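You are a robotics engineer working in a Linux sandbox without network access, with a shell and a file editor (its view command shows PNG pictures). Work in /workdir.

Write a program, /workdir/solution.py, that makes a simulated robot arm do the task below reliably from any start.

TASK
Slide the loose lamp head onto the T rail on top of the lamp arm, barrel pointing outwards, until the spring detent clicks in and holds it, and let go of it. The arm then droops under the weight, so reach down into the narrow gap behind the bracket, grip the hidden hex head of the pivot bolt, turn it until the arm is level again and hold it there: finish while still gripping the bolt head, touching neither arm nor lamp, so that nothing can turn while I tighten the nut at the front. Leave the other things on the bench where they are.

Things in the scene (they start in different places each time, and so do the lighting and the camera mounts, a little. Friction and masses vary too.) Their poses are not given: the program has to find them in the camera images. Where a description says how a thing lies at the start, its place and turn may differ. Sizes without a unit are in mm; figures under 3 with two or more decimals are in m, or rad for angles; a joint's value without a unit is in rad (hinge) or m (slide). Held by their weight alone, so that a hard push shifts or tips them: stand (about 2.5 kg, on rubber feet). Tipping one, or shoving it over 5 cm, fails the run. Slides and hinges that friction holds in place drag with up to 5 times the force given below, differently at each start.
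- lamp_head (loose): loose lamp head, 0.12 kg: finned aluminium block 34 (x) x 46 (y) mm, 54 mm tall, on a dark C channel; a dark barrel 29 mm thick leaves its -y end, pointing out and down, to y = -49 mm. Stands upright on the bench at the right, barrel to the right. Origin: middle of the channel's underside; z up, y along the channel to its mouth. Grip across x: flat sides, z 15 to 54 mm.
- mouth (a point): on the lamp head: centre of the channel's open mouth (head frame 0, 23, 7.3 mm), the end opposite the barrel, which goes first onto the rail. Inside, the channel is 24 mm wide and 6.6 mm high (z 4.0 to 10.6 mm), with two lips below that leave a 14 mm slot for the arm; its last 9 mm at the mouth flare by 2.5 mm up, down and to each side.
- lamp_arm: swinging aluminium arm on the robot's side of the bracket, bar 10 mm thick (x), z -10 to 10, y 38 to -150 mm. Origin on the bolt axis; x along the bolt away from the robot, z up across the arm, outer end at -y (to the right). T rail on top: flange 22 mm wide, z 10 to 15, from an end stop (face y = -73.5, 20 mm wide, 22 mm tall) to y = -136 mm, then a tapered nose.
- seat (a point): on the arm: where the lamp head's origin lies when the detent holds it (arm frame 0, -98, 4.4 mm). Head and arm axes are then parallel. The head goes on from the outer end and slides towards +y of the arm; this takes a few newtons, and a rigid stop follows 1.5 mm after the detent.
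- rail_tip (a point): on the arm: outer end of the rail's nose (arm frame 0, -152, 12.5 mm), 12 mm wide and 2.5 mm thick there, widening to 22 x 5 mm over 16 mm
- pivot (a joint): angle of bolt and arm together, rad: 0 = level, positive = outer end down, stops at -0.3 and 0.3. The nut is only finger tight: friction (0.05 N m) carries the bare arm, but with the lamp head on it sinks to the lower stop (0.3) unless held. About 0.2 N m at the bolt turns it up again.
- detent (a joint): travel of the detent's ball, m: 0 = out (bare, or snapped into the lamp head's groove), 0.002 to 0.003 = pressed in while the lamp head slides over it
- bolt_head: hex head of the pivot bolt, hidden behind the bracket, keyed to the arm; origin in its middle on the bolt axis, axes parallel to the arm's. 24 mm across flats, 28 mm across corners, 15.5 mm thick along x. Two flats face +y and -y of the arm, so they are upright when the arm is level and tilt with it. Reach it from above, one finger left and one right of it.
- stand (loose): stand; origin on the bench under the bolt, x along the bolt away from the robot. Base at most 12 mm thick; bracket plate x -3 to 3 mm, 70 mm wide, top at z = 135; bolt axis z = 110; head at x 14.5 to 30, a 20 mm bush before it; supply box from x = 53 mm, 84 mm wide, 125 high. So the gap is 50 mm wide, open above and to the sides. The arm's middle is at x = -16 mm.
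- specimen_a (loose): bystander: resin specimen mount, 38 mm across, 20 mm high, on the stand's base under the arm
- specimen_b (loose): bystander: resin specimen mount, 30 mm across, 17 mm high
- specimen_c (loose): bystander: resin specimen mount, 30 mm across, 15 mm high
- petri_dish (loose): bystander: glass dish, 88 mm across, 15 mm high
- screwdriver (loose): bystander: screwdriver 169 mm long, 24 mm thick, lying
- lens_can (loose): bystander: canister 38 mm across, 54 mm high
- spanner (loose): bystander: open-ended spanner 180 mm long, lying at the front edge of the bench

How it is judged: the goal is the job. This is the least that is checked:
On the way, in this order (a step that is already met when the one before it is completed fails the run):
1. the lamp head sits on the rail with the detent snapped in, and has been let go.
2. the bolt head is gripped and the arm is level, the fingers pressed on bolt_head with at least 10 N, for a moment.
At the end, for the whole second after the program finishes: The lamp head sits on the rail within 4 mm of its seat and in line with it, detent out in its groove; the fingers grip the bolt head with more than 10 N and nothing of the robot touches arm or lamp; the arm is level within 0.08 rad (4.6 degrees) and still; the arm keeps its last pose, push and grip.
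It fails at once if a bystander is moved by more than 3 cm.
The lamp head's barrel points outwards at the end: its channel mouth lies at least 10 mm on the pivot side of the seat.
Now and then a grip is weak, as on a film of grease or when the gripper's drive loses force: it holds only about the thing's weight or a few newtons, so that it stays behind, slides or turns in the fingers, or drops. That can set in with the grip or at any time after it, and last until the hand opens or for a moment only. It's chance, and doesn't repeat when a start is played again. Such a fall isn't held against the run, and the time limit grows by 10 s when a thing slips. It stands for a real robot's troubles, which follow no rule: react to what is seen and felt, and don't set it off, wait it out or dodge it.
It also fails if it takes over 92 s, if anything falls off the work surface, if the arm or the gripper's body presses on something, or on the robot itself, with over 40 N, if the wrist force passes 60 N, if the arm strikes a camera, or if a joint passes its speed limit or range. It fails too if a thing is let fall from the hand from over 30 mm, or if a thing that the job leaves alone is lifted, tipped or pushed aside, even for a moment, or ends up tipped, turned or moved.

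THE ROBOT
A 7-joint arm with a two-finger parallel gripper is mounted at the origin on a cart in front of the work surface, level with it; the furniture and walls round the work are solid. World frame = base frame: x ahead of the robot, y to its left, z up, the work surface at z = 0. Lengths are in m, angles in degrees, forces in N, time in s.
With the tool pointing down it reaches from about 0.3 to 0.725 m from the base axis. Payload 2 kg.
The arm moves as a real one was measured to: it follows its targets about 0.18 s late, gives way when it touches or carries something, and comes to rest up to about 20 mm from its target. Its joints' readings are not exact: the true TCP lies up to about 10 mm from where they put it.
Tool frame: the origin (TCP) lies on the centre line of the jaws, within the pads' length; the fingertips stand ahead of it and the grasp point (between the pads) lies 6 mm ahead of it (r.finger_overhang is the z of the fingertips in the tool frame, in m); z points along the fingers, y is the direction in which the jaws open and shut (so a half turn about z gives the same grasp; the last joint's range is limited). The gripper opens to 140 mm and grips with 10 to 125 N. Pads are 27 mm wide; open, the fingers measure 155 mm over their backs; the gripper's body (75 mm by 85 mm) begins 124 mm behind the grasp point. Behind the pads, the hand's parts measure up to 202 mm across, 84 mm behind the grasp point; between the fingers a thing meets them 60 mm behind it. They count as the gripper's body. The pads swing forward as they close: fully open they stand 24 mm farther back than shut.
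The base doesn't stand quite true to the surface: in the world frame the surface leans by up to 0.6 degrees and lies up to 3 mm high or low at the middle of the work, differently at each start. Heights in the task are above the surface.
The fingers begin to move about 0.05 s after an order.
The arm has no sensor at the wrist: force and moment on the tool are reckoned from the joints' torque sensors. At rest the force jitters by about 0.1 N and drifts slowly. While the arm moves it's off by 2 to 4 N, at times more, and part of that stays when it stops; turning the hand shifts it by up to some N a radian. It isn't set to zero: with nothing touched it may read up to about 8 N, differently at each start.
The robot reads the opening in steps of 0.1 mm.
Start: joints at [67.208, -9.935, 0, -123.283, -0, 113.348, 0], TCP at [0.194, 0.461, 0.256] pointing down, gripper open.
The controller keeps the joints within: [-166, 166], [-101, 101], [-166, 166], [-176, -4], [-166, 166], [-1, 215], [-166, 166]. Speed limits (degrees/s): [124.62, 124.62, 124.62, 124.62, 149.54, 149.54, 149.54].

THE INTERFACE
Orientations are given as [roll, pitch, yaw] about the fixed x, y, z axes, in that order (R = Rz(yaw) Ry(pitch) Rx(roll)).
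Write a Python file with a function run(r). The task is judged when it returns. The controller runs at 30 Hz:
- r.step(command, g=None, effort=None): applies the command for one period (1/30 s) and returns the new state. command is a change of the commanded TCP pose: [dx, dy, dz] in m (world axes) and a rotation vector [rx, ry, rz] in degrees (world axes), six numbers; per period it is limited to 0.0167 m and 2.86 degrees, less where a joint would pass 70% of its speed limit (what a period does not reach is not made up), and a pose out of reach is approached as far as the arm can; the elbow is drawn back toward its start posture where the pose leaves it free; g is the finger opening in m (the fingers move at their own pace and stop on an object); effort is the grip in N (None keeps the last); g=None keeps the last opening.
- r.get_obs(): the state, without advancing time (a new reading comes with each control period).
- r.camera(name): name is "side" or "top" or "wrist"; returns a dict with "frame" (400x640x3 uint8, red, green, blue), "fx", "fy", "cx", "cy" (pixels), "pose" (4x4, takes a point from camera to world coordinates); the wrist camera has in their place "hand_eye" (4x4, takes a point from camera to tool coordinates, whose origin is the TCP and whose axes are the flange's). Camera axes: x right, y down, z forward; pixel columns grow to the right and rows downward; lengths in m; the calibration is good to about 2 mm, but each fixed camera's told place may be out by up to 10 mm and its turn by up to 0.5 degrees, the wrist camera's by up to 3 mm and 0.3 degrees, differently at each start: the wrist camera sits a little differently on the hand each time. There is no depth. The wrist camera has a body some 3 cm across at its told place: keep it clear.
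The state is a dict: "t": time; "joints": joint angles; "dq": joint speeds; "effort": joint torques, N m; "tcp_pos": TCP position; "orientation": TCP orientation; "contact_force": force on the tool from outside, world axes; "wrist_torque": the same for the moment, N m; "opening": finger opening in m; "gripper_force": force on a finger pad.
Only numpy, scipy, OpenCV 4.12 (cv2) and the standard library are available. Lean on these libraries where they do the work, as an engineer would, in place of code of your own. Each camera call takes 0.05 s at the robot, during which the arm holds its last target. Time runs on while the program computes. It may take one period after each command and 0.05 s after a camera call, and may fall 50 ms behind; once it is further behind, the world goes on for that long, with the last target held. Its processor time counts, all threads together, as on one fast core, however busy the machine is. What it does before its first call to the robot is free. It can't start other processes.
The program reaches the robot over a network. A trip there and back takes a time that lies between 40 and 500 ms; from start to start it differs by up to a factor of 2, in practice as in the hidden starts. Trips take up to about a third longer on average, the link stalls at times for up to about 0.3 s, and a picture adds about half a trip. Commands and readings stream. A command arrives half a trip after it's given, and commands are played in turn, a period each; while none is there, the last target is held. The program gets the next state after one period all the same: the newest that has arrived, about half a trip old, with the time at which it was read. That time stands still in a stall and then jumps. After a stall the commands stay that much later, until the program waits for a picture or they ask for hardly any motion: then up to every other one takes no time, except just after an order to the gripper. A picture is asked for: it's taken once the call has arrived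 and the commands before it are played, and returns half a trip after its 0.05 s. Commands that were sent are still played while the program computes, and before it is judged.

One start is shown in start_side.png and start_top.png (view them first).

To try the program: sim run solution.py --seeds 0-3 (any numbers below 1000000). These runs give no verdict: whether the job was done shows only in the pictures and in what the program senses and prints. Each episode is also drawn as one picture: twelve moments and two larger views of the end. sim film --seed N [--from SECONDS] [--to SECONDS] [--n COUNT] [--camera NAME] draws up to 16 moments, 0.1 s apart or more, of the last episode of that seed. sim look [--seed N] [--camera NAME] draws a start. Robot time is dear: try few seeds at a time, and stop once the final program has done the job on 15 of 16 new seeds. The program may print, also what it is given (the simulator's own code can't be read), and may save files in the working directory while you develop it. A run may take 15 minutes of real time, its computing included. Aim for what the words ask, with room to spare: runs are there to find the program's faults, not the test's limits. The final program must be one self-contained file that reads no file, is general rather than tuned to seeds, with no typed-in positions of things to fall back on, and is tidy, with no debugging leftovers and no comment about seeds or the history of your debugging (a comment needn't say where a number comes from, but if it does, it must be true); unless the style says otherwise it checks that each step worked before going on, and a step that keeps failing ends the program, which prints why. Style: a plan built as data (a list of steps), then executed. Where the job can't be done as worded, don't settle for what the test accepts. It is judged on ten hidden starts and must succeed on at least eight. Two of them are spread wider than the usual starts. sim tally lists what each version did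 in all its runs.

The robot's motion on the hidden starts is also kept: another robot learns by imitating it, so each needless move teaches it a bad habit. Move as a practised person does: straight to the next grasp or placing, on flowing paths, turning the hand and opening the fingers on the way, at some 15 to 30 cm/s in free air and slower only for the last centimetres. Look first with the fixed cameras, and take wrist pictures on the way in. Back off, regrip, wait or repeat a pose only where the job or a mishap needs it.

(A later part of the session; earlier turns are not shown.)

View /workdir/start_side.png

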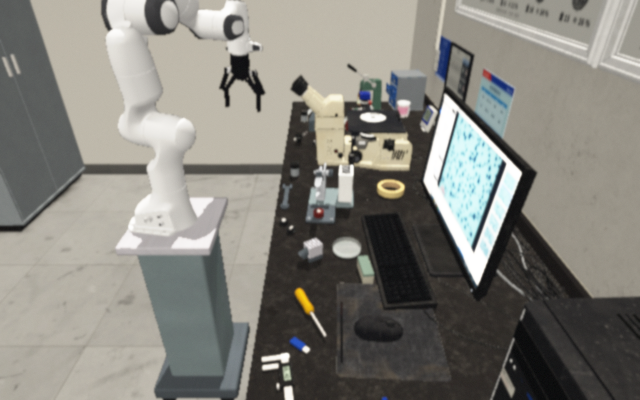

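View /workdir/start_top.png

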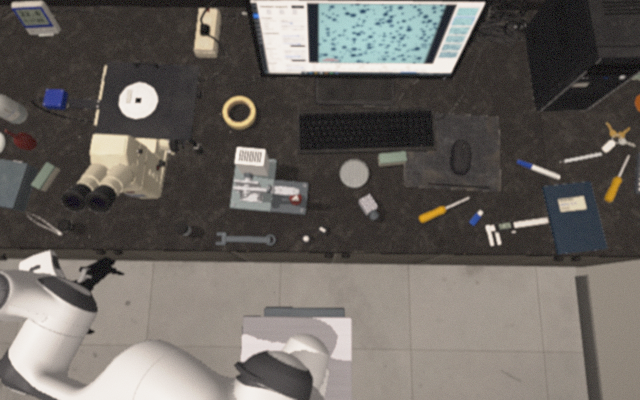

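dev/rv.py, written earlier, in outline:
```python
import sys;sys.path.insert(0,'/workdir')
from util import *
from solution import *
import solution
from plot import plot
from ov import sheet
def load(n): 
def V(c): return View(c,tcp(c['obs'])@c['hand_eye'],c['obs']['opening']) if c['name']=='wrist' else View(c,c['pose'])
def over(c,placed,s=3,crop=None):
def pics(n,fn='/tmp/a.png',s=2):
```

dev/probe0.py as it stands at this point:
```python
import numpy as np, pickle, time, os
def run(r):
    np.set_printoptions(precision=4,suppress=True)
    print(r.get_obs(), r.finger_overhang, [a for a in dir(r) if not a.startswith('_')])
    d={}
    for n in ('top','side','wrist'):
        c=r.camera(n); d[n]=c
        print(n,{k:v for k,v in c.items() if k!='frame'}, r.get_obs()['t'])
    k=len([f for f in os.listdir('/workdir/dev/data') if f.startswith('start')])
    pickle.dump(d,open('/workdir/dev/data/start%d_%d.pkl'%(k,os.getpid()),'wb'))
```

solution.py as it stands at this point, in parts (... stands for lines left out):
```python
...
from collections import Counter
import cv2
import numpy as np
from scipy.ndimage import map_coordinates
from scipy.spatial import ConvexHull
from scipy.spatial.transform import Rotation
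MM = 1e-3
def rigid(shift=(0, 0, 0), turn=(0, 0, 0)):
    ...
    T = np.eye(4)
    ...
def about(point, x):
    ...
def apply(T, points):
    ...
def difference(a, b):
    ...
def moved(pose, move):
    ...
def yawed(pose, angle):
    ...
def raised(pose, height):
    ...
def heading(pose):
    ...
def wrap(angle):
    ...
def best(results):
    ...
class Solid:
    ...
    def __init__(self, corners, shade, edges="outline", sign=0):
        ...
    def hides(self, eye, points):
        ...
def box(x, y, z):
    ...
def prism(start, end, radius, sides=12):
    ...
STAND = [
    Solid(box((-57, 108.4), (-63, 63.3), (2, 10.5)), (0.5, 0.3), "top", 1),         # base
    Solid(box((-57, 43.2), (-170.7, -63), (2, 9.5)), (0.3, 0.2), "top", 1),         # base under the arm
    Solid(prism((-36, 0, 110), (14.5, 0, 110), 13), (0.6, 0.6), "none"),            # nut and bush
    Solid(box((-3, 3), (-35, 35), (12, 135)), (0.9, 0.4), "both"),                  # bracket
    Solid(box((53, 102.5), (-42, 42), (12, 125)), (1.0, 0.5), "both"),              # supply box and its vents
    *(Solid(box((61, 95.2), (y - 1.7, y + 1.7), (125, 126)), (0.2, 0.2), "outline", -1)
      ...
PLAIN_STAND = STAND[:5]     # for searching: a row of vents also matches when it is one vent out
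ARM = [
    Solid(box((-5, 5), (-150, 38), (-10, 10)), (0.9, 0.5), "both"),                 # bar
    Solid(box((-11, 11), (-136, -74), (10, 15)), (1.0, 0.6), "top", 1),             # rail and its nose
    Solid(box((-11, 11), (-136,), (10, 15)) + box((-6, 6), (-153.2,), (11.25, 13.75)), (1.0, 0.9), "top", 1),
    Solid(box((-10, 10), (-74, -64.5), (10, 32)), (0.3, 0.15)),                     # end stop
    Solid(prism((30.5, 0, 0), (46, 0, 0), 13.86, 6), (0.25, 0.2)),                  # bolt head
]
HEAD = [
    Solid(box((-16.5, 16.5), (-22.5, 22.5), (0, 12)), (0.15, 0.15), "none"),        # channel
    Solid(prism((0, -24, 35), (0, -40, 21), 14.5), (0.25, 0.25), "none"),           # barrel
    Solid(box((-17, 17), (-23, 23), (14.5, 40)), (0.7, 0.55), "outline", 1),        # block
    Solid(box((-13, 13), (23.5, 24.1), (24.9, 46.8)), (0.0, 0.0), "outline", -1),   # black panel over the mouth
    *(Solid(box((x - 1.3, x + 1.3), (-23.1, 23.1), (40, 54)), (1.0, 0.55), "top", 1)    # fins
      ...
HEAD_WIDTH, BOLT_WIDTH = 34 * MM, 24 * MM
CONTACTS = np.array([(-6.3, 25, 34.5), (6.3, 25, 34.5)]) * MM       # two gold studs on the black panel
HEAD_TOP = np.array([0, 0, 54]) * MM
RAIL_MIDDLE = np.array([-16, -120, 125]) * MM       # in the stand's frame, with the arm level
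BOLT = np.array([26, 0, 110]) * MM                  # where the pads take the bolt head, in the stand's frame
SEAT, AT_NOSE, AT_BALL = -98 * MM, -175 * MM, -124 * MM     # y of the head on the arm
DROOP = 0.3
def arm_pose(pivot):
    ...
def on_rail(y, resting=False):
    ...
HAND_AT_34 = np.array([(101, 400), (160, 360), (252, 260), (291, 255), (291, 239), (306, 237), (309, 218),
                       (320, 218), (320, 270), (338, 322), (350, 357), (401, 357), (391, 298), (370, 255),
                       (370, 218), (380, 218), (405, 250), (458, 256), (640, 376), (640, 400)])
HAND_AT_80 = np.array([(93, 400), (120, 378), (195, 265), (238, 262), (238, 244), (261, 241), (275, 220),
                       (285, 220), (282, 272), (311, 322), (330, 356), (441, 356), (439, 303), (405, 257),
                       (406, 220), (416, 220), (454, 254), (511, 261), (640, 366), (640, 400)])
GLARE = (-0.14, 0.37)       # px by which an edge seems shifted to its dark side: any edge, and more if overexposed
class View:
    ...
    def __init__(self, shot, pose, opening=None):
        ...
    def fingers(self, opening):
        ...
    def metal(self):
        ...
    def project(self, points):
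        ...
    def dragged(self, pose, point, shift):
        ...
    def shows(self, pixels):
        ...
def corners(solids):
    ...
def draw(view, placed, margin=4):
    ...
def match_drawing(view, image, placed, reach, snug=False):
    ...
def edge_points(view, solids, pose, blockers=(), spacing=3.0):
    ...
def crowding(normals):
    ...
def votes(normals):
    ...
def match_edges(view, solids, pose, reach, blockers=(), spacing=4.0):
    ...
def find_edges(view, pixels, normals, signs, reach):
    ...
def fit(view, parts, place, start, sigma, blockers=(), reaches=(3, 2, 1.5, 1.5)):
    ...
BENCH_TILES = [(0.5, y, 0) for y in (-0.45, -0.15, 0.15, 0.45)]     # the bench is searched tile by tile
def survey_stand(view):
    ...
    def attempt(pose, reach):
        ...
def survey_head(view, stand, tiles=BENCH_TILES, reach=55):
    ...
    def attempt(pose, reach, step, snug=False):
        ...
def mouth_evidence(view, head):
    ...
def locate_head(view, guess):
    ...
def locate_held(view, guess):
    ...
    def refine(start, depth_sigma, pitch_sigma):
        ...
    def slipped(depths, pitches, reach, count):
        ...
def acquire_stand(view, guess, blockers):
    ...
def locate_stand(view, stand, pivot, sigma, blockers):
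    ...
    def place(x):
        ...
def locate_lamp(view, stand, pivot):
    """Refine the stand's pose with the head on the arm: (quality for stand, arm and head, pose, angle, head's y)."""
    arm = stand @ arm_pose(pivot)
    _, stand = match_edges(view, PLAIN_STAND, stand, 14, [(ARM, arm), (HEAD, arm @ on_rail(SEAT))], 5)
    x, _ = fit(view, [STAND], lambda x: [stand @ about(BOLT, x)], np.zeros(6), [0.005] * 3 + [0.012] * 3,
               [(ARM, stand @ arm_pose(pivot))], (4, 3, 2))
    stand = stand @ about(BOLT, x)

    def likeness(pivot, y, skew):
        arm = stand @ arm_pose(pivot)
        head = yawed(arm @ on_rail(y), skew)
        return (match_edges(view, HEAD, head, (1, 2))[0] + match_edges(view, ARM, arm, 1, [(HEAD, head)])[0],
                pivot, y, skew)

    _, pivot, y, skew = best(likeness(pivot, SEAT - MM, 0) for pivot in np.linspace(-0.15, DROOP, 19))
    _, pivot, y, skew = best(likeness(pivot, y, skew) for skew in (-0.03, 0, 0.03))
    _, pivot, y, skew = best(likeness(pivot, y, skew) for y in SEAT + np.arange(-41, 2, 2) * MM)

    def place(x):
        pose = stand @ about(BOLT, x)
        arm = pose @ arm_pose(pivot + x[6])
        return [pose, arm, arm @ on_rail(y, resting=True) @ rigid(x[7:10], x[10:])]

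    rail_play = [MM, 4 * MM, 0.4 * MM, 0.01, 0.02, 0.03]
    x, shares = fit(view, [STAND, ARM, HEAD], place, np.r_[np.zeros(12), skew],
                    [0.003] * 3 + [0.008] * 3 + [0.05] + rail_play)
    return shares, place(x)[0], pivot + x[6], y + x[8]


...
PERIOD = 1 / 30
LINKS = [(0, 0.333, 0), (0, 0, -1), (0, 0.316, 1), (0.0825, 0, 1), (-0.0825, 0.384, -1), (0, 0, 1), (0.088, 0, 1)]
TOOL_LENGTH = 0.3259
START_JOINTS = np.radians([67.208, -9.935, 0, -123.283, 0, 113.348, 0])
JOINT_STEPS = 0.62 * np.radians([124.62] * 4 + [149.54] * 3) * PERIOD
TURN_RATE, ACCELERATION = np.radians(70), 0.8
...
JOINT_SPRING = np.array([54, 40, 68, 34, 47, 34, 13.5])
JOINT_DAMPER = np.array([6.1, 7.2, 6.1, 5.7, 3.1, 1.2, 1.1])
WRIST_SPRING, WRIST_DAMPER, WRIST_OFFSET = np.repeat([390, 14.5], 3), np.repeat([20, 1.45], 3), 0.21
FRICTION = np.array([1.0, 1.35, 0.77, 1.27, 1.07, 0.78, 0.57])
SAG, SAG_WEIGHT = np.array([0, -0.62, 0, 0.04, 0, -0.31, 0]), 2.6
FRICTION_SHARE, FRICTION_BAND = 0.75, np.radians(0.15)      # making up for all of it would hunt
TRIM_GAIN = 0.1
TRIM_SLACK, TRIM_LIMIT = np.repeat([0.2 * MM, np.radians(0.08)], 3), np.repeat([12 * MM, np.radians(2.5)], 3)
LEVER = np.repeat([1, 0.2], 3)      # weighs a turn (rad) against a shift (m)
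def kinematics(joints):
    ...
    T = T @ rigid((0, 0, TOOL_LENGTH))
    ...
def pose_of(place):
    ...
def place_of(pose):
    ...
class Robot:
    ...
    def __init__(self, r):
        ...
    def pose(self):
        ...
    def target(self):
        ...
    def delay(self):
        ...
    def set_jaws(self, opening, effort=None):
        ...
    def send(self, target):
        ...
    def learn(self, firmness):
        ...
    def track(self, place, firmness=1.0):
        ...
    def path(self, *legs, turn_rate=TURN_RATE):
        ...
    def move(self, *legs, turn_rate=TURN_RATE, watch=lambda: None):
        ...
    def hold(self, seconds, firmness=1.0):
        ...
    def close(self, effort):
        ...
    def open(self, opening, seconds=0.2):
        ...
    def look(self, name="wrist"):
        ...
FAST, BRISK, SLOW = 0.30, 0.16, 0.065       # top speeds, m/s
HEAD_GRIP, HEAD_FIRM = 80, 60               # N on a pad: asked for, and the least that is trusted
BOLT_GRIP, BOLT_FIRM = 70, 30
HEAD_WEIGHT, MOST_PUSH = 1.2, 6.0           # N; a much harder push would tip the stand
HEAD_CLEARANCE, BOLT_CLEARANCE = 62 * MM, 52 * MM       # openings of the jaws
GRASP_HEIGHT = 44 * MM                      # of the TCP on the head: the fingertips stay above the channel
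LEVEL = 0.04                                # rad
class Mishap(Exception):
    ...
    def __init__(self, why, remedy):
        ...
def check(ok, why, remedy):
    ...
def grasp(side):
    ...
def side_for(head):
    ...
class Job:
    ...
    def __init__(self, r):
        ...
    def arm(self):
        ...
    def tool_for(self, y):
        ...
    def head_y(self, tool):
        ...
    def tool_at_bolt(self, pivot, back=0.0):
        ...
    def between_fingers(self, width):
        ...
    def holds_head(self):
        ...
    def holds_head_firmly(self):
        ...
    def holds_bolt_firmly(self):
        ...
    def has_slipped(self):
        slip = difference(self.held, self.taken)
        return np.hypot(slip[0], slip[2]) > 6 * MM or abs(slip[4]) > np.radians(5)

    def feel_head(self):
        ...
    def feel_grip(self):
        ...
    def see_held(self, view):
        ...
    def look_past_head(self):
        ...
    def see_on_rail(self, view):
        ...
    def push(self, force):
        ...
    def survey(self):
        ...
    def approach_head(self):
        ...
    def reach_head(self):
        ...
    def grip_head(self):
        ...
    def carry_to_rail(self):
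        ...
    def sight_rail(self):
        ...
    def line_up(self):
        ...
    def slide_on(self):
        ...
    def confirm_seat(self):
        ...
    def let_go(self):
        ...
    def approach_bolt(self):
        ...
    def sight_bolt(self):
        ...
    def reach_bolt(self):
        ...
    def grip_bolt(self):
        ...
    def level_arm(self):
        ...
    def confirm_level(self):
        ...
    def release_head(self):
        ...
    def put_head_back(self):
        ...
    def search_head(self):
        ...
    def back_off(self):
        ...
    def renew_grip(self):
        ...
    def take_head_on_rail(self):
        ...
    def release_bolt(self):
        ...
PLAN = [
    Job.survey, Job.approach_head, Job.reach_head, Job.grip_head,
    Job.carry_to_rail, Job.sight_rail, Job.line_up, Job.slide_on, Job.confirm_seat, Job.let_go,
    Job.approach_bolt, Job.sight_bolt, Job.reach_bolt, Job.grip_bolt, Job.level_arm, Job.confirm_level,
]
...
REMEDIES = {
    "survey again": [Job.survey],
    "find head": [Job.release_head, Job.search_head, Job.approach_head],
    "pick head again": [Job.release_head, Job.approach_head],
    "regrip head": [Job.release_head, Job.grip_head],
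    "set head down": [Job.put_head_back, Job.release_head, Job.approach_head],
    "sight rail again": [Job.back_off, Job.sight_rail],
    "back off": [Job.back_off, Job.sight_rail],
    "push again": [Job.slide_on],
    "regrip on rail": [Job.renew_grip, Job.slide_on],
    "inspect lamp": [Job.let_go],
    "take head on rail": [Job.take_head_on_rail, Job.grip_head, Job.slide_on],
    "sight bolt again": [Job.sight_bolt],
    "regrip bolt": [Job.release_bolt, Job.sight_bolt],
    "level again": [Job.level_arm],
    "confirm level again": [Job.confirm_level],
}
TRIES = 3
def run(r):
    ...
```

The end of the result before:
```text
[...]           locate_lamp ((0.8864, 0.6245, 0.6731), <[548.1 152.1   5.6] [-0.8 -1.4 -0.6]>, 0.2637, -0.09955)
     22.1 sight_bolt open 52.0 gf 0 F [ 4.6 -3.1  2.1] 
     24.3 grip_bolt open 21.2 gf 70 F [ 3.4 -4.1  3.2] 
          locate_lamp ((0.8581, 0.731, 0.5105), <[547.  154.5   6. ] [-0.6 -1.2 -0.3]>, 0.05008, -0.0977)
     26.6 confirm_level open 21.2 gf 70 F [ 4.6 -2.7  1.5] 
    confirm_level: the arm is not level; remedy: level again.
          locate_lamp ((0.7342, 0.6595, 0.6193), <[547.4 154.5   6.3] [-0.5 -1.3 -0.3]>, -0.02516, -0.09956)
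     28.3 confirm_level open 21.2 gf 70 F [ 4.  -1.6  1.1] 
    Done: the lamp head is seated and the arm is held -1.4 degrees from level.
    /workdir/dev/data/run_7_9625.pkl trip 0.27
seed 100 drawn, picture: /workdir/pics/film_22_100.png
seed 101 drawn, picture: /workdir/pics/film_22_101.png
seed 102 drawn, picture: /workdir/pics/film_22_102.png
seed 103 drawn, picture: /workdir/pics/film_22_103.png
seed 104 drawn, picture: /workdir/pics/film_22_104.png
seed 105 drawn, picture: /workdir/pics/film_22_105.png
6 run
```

```bash
cd /workdir && python3 - <<'E'
import sys;sys.path.insert(0,'dev')
from rv import *
L,P,E=load('7_0333')
print(E)
np.set_printoptions(precision=1,suppress=True,linewidth=200)
n=[e[1] for e in E if e[0]=='grip_head']
for i in list(range(n[0]+10,n[0]+130,2))+list(range(n[1]+10,n[1]+40,2)):
    l=L[i];s=l['s']
    print(i,l['step'],'%.2f'%s['t'],'%.1f %.0f'%(s['opening']*1e3,s['gripper_force']),(tcp(s)[:3,3]*1e3),l['place'][:3]*1e3//1,s['contact_force'])
ims=[c['frame'][100:340,160:480,::-1].copy() for c in P if c['name']=='wrist']
sheet([cv2.resize(i,None,fx=1.5,fy=1.5) for i in ims[:6]],'/tmp/a.png',3)
E
sim tally
```

View /tmp/a.png

```text
[('survey', 0), ('approach_head', 0), ('reach_head', 124), ('grip_head', 156), ('carry_to_rail', 179), ('put_head_back', 207), ('release_head', 266), ('approach_head', 278), ('reach_head', 308), ('grip_head', 340), ('carry_to_rail', 363), ('sight_rail', 499), ('line_up', 505), ('slide_on', 541), ('confirm_seat', 647), ('let_go', 653), ('approach_bolt', 659), ('sight_bolt', 729), ('reach_bolt', 735), ('grip_bolt', 769), ('level_arm', 792), ('confirm_level', 816)]
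166 grip_head 7.24 62.0 0 [ 519.7 -220.9   48.3] [ 521. -222.   40.] [ 2.8 -1.8  0.3]
168 grip_head 7.31 62.0 0 [ 519.6 -221.    43.5] [ 521. -222.   40.] [ 4.  -1.6  0.8]
170 grip_head 7.38 62.0 0 [ 519.5 -221.    40. ] [ 521. -222.   40.] [ 1.9 -2.1  0.1]
172 grip_head 7.44 52.1 0 [ 519.5 -220.9   38.1] [ 521. -222.   40.] [ 4.  -1.8 -1.3]
174 grip_head 7.51 35.5 0 [ 519.8 -220.6   37.7] [ 521. -222.   40.] [ 5.2 -3.9  1. ]
176 grip_head 7.57 32.2 80 [ 520.8 -220.7   38.9] [ 521. -222.   40.] [ 2.1 -2.1  0.3]
178 grip_head 7.64 32.2 80 [ 520.9 -220.4   38.6] [ 521. -222.   40.] [ 2.9 -1.9 -1.9]
180 carry_to_rail 7.70 32.2 80 [ 520.8 -219.8   38.2] [ 521. -222.   42.] [ 2.2 -2.6 -2. ]
182 carry_to_rail 7.76 32.2 80 [ 521.1 -219.5   38.1] [ 521. -222.   47.] [ 1.7 -2.9  1.9]
184 carry_to_rail 7.83 32.2 80 [ 521.5 -219.5   38.1] [ 521. -222.   55.] [ 1.7 -2.8  2.8]
186 carry_to_rail 7.91 32.2 80 [ 521.8 -219.5   38.1] [ 521. -222.   66.] [ 1.2 -2.8  2.6]
188 carry_to_rail 7.97 32.2 80 [ 522.  -219.4   38.1] [ 521. -222.   78.] [ 1.9 -2.5  2.4]
190 carry_to_rail 8.03 32.2 80 [ 522.2 -219.4   38.1] [ 521. -222.   91.] [ 2.4 -2.3  1.9]
192 carry_to_rail 8.11 32.2 80 [ 522.3 -219.4   38.1] [ 521. -221.  104.] [ 2.5 -2.7  1.9]
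194 carry_to_rail 8.18 32.2 80 [ 522.3 -219.4   38.1] [ 521. -221.  116.] [ 2.2 -2.5  2. ]
196 carry_to_rail 8.24 32.2 80 [ 522.4 -219.4   38.4] [ 521. -220.  127.] [ 2.3 -1.8 -2.3]
198 carry_to_rail 8.31 32.2 80 [ 522.7 -219.9   39.5] [ 521. -219.  135.] [ 3.  -2.1 -2.4]
200 carry_to_rail 8.38 32.2 80 [ 522.7 -220.5   43.4] [ 522. -218.  140.] [ 2.8 -3.  -3.3]
202 carry_to_rail 8.43 32.2 80 [ 522.4 -220.4   49.9] [ 522. -217.  141.] [ 2.5 -3.3 -4.5]
204 carry_to_rail 8.51 32.2 80 [ 523.  -219.9   62.7] [ 522. -215.  142.] [ 2.  -1.6 -3.3]
206 carry_to_rail 8.56 33.0 44 [ 523.8 -219.4   73.4] [ 522. -213.  142.] [ 2.  -1.1 -2.6]
208 put_head_back 8.64 33.7 11 [ 524.9 -218.9   93.4] [ 522. -214.  141.] [ 3.2 -2.5 -1.4]
210 put_head_back 8.69 32.0 85 [ 525.3 -218.6  105.7] [ 522. -216.  136.] [ 3.1 -1.3 -1.7]
212 put_head_back 8.78 32.0 85 [ 525.2 -218.1  124.6] [ 521. -218.  130.] [ 3.1 -2.5 -0.7]
214 put_head_back 8.84 32.0 85 [ 524.9 -217.4  137.2] [ 521. -219.  122.] [ 1.6 -2.1 -0.6]
216 put_head_back 8.91 32.0 85 [ 524.3 -216.5  146.5] [ 521. -220.  113.] [ 3.  -1.5 -0.6]
218 put_head_back 8.97 32.0 85 [ 523.8 -215.4  151.9] [ 521. -221.  105.] [ 2.4 -1.7 -0.7]
220 put_head_back 9.04 32.0 85 [ 523.6 -214.1  153.7] [ 521. -221.   97.] [ 2.5 -2.4 -1.2]
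222 put_head_back 9.11 32.0 85 [ 523.5 -212.7  153.3] [ 521. -221.   91.] [ 2.9 -2.9 -1.5]
224 put_head_back 9.17 32.0 85 [ 523.3 -211.3  152.7] [ 521. -221.   88.] [ 3.7 -1.8 -1.5]
226 put_head_back 9.24 32.0 85 [ 522.4 -209.8  150.7] [ 521. -221.   88.] [ 3.2 -1.9 -0.8]
228 put_head_back 9.30 32.0 85 [ 521.4 -210.1  147.2] [ 521. -221.   88.] [ 2.4 -1.4  0.3]
230 put_head_back 9.38 32.0 85 [ 520.7 -213.2  139.5] [ 521. -221.   88.] [ 2.3 -1.6 -0.1]
232 put_head_back 10.20 32.0 85 [ 519.6 -221.2   83.7] [ 521. -221.   88.] [ 2.1 -1.3 -1.8]
234 put_head_back 10.27 32.0 85 [ 519.6 -221.3   83.7] [ 521. -221.   86.] [ 2.1 -1.4 -1.7]
236 put_head_back 10.33 32.0 85 [ 519.6 -221.2   83.7] [ 521. -221.   83.] [ 1.9 -1.3 -1.7]
238 put_head_back 10.39 32.0 85 [ 519.6 -221.2   83.7] [ 521. -221.   78.] [ 2.  -1.6 -1.6]
240 put_head_back 10.47 32.0 85 [ 519.7 -221.1   83.7] [ 521. -221.   72.] [ 2.1 -1.3 -1.5]
242 put_head_back 10.53 32.0 85 [ 519.7 -221.1   83.7] [ 521. -221.   66.] [ 2.2 -1.6 -1.5]
244 put_head_back 10.59 32.0 85 [ 519.7 -221.1   83.7] [ 520. -221.   59.] [ 2.2 -1.5 -1.4]
246 put_head_back 10.66 32.0 85 [ 519.7 -221.1   83.7] [ 520. -221.   53.] [ 2.1 -1.6 -1.4]
248 put_head_back 10.73 32.0 85 [ 519.7 -221.1   83.7] [ 520. -221.   47.] [ 2.2 -1.5 -1.5]
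250 put_head_back 10.80 32.0 85 [ 519.7 -221.    83.7] [ 520. -221.   42.] [ 2.3 -1.5 -1.6]
252 put_head_back 10.87 32.0 85 [ 519.8 -220.8   83.6] [ 520. -221.   39.] [ 3.  -1.5 -1.2]
254 put_head_back 10.93 32.0 85 [ 520.  -220.5   83.2] [ 520. -221.   37.] [ 2.  -1.7 -1.1]
256 put_head_back 10.99 32.0 85 [ 520.2 -220.3   81.8] [ 520. -221.   37.] [ 2.1 -1.9  0.6]
258 put_head_back 11.07 32.0 85 [ 520.3 -220.1   77.8] [ 520. -221.   37.] [ 2.4 -2.2  0.4]
260 put_head_back 11.13 32.0 85 [ 520.1 -220.1   72.4] [ 520. -221.   37.] [ 2.9 -1.9  0. ]
262 put_head_back 11.18 32.0 85 [ 519.9 -220.2   67.4] [ 520. -221.   37.] [ 3.  -2.2  0.3]
264 put_head_back 11.27 32.0 85 [ 519.5 -220.4   58.4] [ 520. -221.   37.] [ 2.5 -2.1 -1. ]
266 release_head 11.33 32.0 85 [ 519.2 -220.5   51.4] [ 520. -221.   37.] [ 2.5 -2.6 -0.9]
268 release_head 11.40 32.0 85 [ 518.8 -220.6   45.2] [ 520. -221.   37.] [ 2.6 -1.7 -2.6]
270 release_head 11.46 32.0 85 [ 518.5 -220.7   41.2] [ 520. -221.   37.] [ 3.  -2.6 -1.7]
272 release_head 11.53 32.0 85 [ 519.5 -221.2   40.9] [ 520. -221.   37.] [ 3.1 -1.3 -1.2]
274 release_head 11.60 32.0 85 [ 519.7 -221.1   40.9] [ 520. -221.   37.] [ 2.2 -1.3 -2. ]
276 release_head 11.67 32.0 85 [ 519.8 -220.9   40.8] [ 520. -221.   37.] [ 2.6 -1.6 -1.6]
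278 approach_head 11.72 32.0 85 [ 519.9 -220.6   40.8] [ 520. -221.   37.] [ 2.3 -1.7 -1.1]
280 approach_head 11.79 32.0 85 [ 520.  -220.3   40.8] [ 520. -221.   41.] [ 2.5 -2.1 -0.9]
282 approach_head 11.87 39.8 0 [ 520.1 -220.1   40.7] [ 520. -221.   47.] [ 2.  -1.9  0.2]
284 approach_head 11.93 54.3 0 [ 520.1 -220.    40.7] [ 520. -221.   57.] [ 2.4 -1.9 -0.4]
350 grip_head 14.97 62.0 0 [ 518.9 -222.7   43.5] [ 519. -223.   39.] [ 2.9 -2.2 -0.6]
352 grip_head 15.03 62.0 0 [ 518.8 -222.8   38.9] [ 519. -223.   39.] [ 2.  -1.8 -1.1]
354 grip_head 15.09 62.0 0 [ 518.8 -222.8   35.9] [ 519. -223.   39.] [ 2.7 -1.3 -1. ]
356 grip_head 15.17 52.1 0 [ 518.8 -222.9   34.1] [ 519. -223.   39.] [ 2.7 -2.4 -0.4]
358 grip_head 15.22 37.5 0 [ 518.8 -222.9   34. ] [ 519. -223.   39.] [ 2.4 -2.4  0.8]
360 grip_head 15.30 32.5 78 [ 519.4 -223.2   34.5] [ 519. -223.   39.] [ 2.6 -2.7 -0.5]
362 grip_head 15.36 32.5 78 [ 519.3 -223.1   34.4] [ 519. -223.   39.] [ 1.9 -2.1 -1. ]
364 carry_to_rail 15.43 32.5 78 [ 519.3 -223.1   34.4] [ 519. -223.   41.] [ 2.6 -2.3 -1. ]
366 carry_to_rail 15.50 32.5 78 [ 519.4 -223.    34.4] [ 519. -223.   46.] [ 2.6 -2.4 -1. ]
368 carry_to_rail 15.57 32.5 78 [ 519.4 -222.9   34.4] [ 519. -223.   54.] [ 2.5 -2.6 -0.8]
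370 carry_to_rail 15.63 32.5 78 [ 519.4 -222.8   34.4] [ 519. -223.   65.] [ 2.5 -2.5 -0.9]
372 carry_to_rail 15.70 32.5 78 [ 519.5 -222.7   34.4] [ 519. -223.   77.] [ 2.3 -2.4 -0.9]
374 carry_to_rail 15.77 32.5 78 [ 519.5 -222.7   34.4] [ 519. -223.   90.] [ 2.4 -2.6 -0.8]
376 carry_to_rail 15.82 32.5 78 [ 519.5 -222.7   34.4] [ 519. -223.  103.] [ 2.6 -2.8 -0.9]
378 carry_to_rail 15.90 32.5 78 [ 519.5 -222.7   34.4] [ 519. -222.  115.] [ 2.9 -2.6 -0.6]
version 1, dev/probe0.py: 2 runs, on seeds 0-1; peak wrist force 0 N, highest fall 0 mm, largest shift of a thing to be left alone 0 mm
version 2, dev/probe1.py: 1 runs, on seeds 1; peak wrist force 4 N, highest fall 0 mm, largest shift of a thing to be left alone 0 mm
version 3, dev/probe2.py: 1 runs, on seeds 0; peak wrist force 1 N, highest fall 0 mm, largest shift of a thing to be left alone 0 mm
version 4, dev/rec.py: 1 runs, on seeds 0; peak wrist force 8 N, highest fall 0 mm, largest shift of a thing to be left alone 0 mm
version 5, dev/rec.py: 4 runs, on seeds 1-3,30; peak wrist force 20 N, highest fall 1 mm, largest shift of a thing to be left alone 4 mm
version 6, dev/rec.py: 4 runs, on seeds 13-14,30-31; peak wrist force 9 N, highest fall 0 mm, largest shift of a thing to be left alone 1 mm
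version 7, dev/rec.py: 1 runs, on seeds 4; peak wrist force 31 N, highest fall 0 mm, largest shift of a thing to be left alone 0 mm
version 8, dev/rec.py: 1 runs, on seeds 4; peak wrist force 7 N, highest fall 88 mm, largest shift of a thing to be left alone 0 mm
version 9, dev/rec.py: 1 runs, on seeds 5; peak wrist force 6 N, highest fall 25 mm, largest shift of a thing to be left alone 0 mm
version 10, dev/rec.py: 6 runs, on seeds 100-105; peak wrist force 12 N, highest fall 1 mm, largest shift of a thing to be left alone 1 mm
The program as it stands hasn't run.
```

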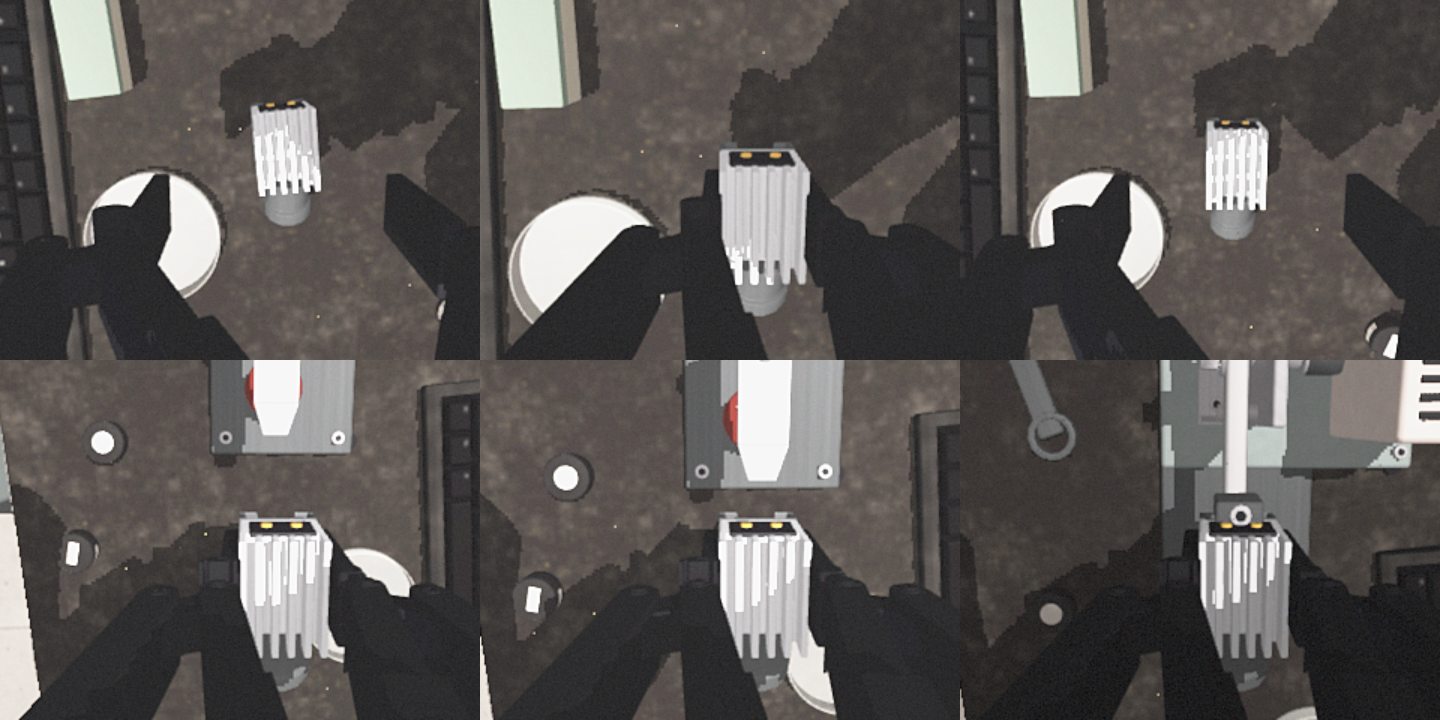

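```bash
cd /workdir && python3 - <<'E'
import sys;sys.path.insert(0,'dev')
from rv import *
import glob
np.set_printoptions(precision=2,suppress=True,linewidth=200)
ims=[]
for fn in sorted(glob.glob('dev/data/run_[237]_*.pkl')):
    L,P,E=pickle.load(open(fn,'rb'))
    for c in P:
        if c['step']!='confirm_level':continue
        j=c['pre'];v=V(c);q,st,pv,y=locate_lamp(v,j['stand'],0.)
        f=j['stand'][:3,:3].T@tcp(c['obs'])[:3,2];f2=st[:3,:3].T@tcp(c['obs'])[:3,2];f3=tcp(c['obs'])[:3,2]
        print(fn[-10:],'vis %.3f y %.1f hand(pre) %.3f hand(post) %.3f'%(pv,y*1e3,np.arctan2(f[1],-f[2]),np.arctan2(f2[1],-f2[2])),np.array(q),'stand roll %.3f'%st[2,1],'start pivot %.3f'%j['pivot'], (np.linalg.inv(st)@tcp(c['obs']))[:3,3]*1e3)
        if '9625' in fn: ims.append(over(c,[(STAND,st),(ARM,st@arm_pose(pv)),(HEAD,st@arm_pose(pv)@on_rail(y,True))],3,(60,40,460,330)))
sheet(ims,'/tmp/a.png',2)
E
```

View /tmp/a.png

```text
2_0818.pkl vis 0.000 y -99.9 hand(pre) 0.006 hand(post) -0.004 [0.73 0.6  0.68] stand roll -0.005 start pivot 0.289 [ 26.27   1.21 112.48]
2_1810.pkl vis 0.017 y -99.7 hand(pre) 0.006 hand(post) 0.004 [0.82 0.68 0.78] stand roll 0.000 start pivot 0.114 [ 25.71   0.22 113.14]
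2_5836.pkl vis -0.009 y -100.1 hand(pre) 0.006 hand(post) -0.001 [0.83 0.56 0.77] stand roll -0.010 start pivot 0.295 [ 26.48   2.94 113.14]
3_3181.pkl vis -0.002 y -100.8 hand(pre) 0.006 hand(post) 0.004 [0.78 0.59 0.81] stand roll -0.021 start pivot 0.193 [ 25.02  -0.1  113.01]
3_4241.pkl vis 0.019 y -99.9 hand(pre) 0.025 hand(post) 0.016 [0.77 0.56 0.72] stand roll -0.001 start pivot 0.286 [ 26.42  -0.97 113.61]
3_8022.pkl vis 0.009 y -98.6 hand(pre) 0.005 hand(post) 0.005 [0.84 0.67 0.84] stand roll -0.002 start pivot 0.035 [ 24.85  -1.68 112.64]
7_0333.pkl vis 0.010 y -98.9 hand(pre) 0.004 hand(post) 0.004 [0.82 0.58 0.71] stand roll -0.002 start pivot 0.027 [ 26.68   1.13 114.29]
7_2858.pkl vis -0.013 y -98.4 hand(pre) -0.001 hand(post) -0.003 [0.83 0.56 0.84] stand roll -0.006 start pivot -0.057 [ 27.28  -0.67 113.98]
7_6349.pkl vis 0.003 y -100.5 hand(pre) 0.002 hand(post) 0.002 [0.87 0.63 0.76] stand roll -0.008 start pivot 0.279 [ 27.39   0.96 114.96]
7_7892.pkl vis 0.009 y -100.1 hand(pre) 0.002 hand(post) -0.003 [0.69 0.68 0.75] stand roll 0.002 start pivot 0.279 [ 27.66   1.72 115.57]
7_9229.pkl vis 0.018 y -100.3 hand(pre) 0.002 hand(post) -0.001 [0.84 0.64 0.69] stand roll -0.012 start pivot 0.262 [ 27.65   0.39 115.66]
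7_9625.pkl vis 0.050 y -97.7 hand(pre) 0.002 hand(post) -0.002 [0.86 0.73 0.51] stand roll -0.011 start pivot 0.264 [ 27.28  -1.91 115.06]
7_9625.pkl vis -0.025 y -99.6 hand(pre) -0.050 hand(post) -0.053 [0.73 0.66 0.62] stand roll -0.008 start pivot 0.050 [ 27.39  -1.41 114.87]
```

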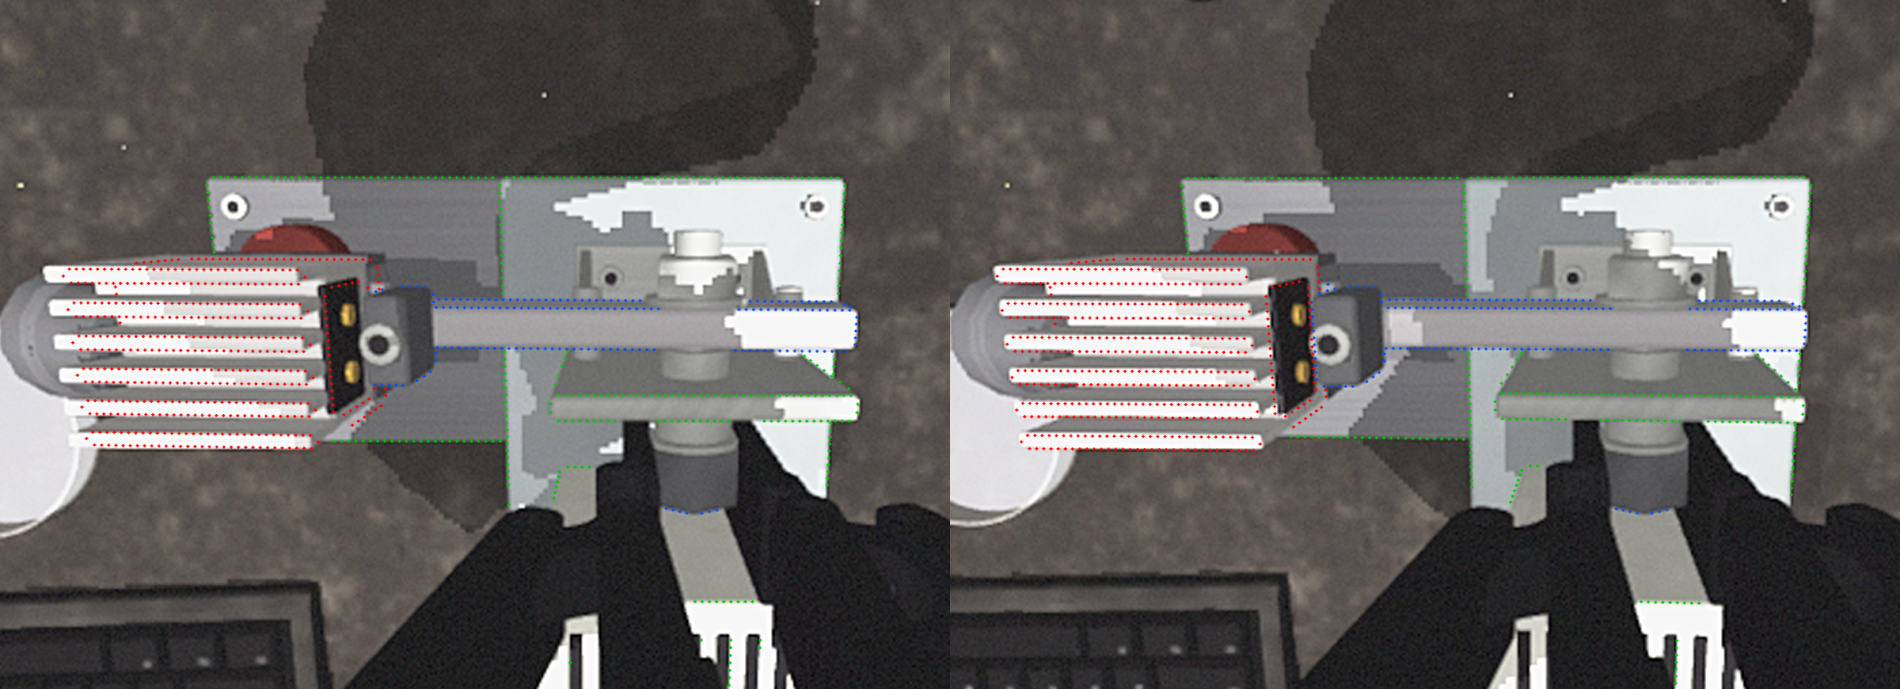

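```bash
cd /workdir && python3 - <<'E'
exec(open('dev/ed.py').read())
rep('''    x, shares = fit(view, [STAND, ARM, HEAD], place, np.r_[np.zeros(12), skew],
                    [0.003] * 3 + [0.008] * 3 + [0.05] + rail_play)
''','''    fits = [fit(view, [STAND, ARM, HEAD], place, np.r_[np.zeros(6), off, np.zeros(5), skew],
                [0.003] * 3 + [0.008] * 3 + [0.05] + rail_play) for off in (-0.03, 0, 0.03)]
    x, shares = max(fits, key=lambda result: sum(result[1]))
''')
rep("return np.hypot(slip[0], slip[2]) > 6 * MM or abs(slip[4]) > np.radians(5)","return abs(slip[0]) > 7 * MM or slip[2] > 3 * MM or abs(slip[4]) > np.radians(5)")
save()
E
python3 - <<'E'
import sys;sys.path.insert(0,'/workdir/dev')
from rv import *
import glob,time
np.set_printoptions(precision=2,suppress=True,linewidth=200)
for fn in sorted(glob.glob('/workdir/dev/data/run_[237]_*.pkl')):
    L,P,E=pickle.load(open(fn,'rb'))
    for c in P:
        if c['step'] not in('confirm_level','sight_bolt'):continue
        j=c['pre'];v=V(c);t=time.process_time();q,st,pv,y=locate_lamp(v,j['stand'],0. if 'level' in c['step'] else .15);t=time.process_time()-t
        f2=st[:3,:3].T@tcp(c['obs'])[:3,2]
        print(fn[-10:],c['step'],'vis %.3f y %.1f hand(post) %.3f'%(pv,y*1e3,np.arctan2(f2[1],-f2[2])),np.array(q),'was %.3f'%c['post']['pivot'],'cpu %.2f'%t)
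E
```

```text
2_0818.pkl sight_bolt vis 0.283 y -100.0 hand(post) 0.298 [0.77 0.67 0.68] was 0.289 cpu 0.30
2_0818.pkl confirm_level vis 0.000 y -99.9 hand(post) -0.004 [0.73 0.6  0.68] was 0.004 cpu 0.86
2_1810.pkl sight_bolt vis 0.121 y -99.8 hand(post) 0.303 [0.73 0.79 0.63] was 0.114 cpu 0.53
2_1810.pkl confirm_level vis 0.017 y -99.6 hand(post) 0.004 [0.82 0.69 0.78] was 0.012 cpu 0.93
2_5836.pkl sight_bolt vis 0.286 y -99.9 hand(post) 0.300 [0.75 0.6  0.81] was 0.295 cpu 1.16
2_5836.pkl confirm_level vis -0.009 y -100.1 hand(post) -0.001 [0.83 0.56 0.77] was -0.007 cpu 1.19
3_3181.pkl sight_bolt vis 0.193 y -100.1 hand(post) 0.300 [0.75 0.64 0.76] was 0.193 cpu 0.56
3_3181.pkl confirm_level vis -0.002 y -100.8 hand(post) 0.004 [0.78 0.59 0.81] was -0.003 cpu 0.95
3_4241.pkl sight_bolt vis 0.281 y -99.8 hand(post) 0.295 [0.69 0.71 0.71] was 0.286 cpu 1.22
3_4241.pkl confirm_level vis 0.019 y -99.9 hand(post) 0.016 [0.77 0.56 0.72] was 0.016 cpu 1.22
3_5571.pkl sight_bolt vis -0.060 y -98.4 hand(post) 0.295 [0.78 0.8  0.78] was -0.062 cpu 0.54
3_8022.pkl sight_bolt vis 0.039 y -98.0 hand(post) 0.298 [0.8  0.68 0.6 ] was 0.035 cpu 0.30
3_8022.pkl confirm_level vis 0.009 y -98.6 hand(post) 0.005 [0.85 0.67 0.84] was 0.001 cpu 0.94
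7_0333.pkl sight_bolt vis 0.029 y -98.0 hand(post) -0.003 [0.87 0.61 0.68] was 0.029 cpu 0.50
7_0333.pkl confirm_level vis 0.010 y -98.9 hand(post) 0.004 [0.82 0.59 0.71] was 0.010 cpu 0.89
7_2858.pkl sight_bolt vis -0.061 y -97.8 hand(post) 0.001 [0.77 0.57 0.85] was -0.061 cpu 0.66
7_2858.pkl confirm_level vis -0.013 y -98.4 hand(post) -0.003 [0.83 0.56 0.84] was -0.013 cpu 0.96
7_6349.pkl sight_bolt vis 0.277 y -99.8 hand(post) -0.004 [0.79 0.69 0.75] was 0.277 cpu 0.61
7_6349.pkl confirm_level vis 0.003 y -100.5 hand(post) 0.002 [0.87 0.68 0.76] was 0.003 cpu 0.94
7_7892.pkl sight_bolt vis 0.276 y -99.5 hand(post) -0.002 [0.79 0.61 0.72] was 0.276 cpu 0.53
7_7892.pkl confirm_level vis 0.009 y -100.1 hand(post) -0.003 [0.7  0.68 0.75] was 0.009 cpu 0.98
7_9229.pkl sight_bolt vis 0.259 y -99.5 hand(post) -0.001 [0.9  0.67 0.62] was 0.259 cpu 0.51
7_9229.pkl confirm_level vis 0.018 y -100.3 hand(post) -0.001 [0.84 0.64 0.69] was 0.018 cpu 0.95
7_9625.pkl sight_bolt vis 0.264 y -99.6 hand(post) -0.003 [0.89 0.62 0.67] was 0.264 cpu 0.53
7_9625.pkl confirm_level vis 0.014 y -100.5 hand(post) -0.000 [0.79 0.6  0.72] was 0.050 cpu 0.99
7_9625.pkl confirm_level vis -0.034 y -100.0 hand(post) -0.052 [0.75 0.63 0.7 ] was -0.025 cpu 1.28
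```

```bash
cd /workdir && python3 - <<'E'
exec(open('dev/ed.py').read())
between("    fits = [fit(view, [STAND, ARM, HEAD]","    x, shares = max(fits",'''    fits = []
    for off in (0, -0.03, 0.03):
        fits.append(fit(view, [STAND, ARM, HEAD], place, np.r_[np.zeros(6), off, np.zeros(5), skew],
                        [0.003] * 3 + [0.008] * 3 + [0.05] + rail_play))
        if fits[-1][1][2] > 0.6:        # the head fits well
            break
''')
save()
E
python3 - <<'E'
import sys;sys.path.insert(0,'/workdir/dev')
from rv import *
L,P,E=load('7_6349')
j=[c for c in P if c['step']=='line_up'][-1]['post'];A=np.linalg.inv(j['stand']@arm_pose(j['pivot']))
n=dict(E)['slide_on']
for i in range(n+30,n+90,3):
    l=L[i];print(i-n,'%.1f %.1f'%((A@pose_of(l['place'])@j['held'])[1,3]*1e3,(A@tcp(l['s'])@j['held'])[1,3]*1e3),l['delay'])
E
```

```text
30 -158.2 -186.3 16
33 -151.9 -183.5 16
36 -145.5 -179.2 16
39 -139.0 -174.5 16
42 -132.6 -169.1 16
45 -126.4 -163.7 16
48 -120.5 -158.3 16
51 -115.1 -151.1 16
54 -110.2 -145.2 16
57 -106.0 -138.5 16
60 -102.5 -132.5 16
63 -99.9 -125.7 16
66 -98.1 -118.2 18
69 -97.1 -113.1 18
72 -97.0 -109.3 18
75 -97.0 -105.6 18
78 -97.0 -102.9 18
81 -97.0 -100.2 18
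84 -97.0 -97.3 18
87 -97.0 -96.7 18
```

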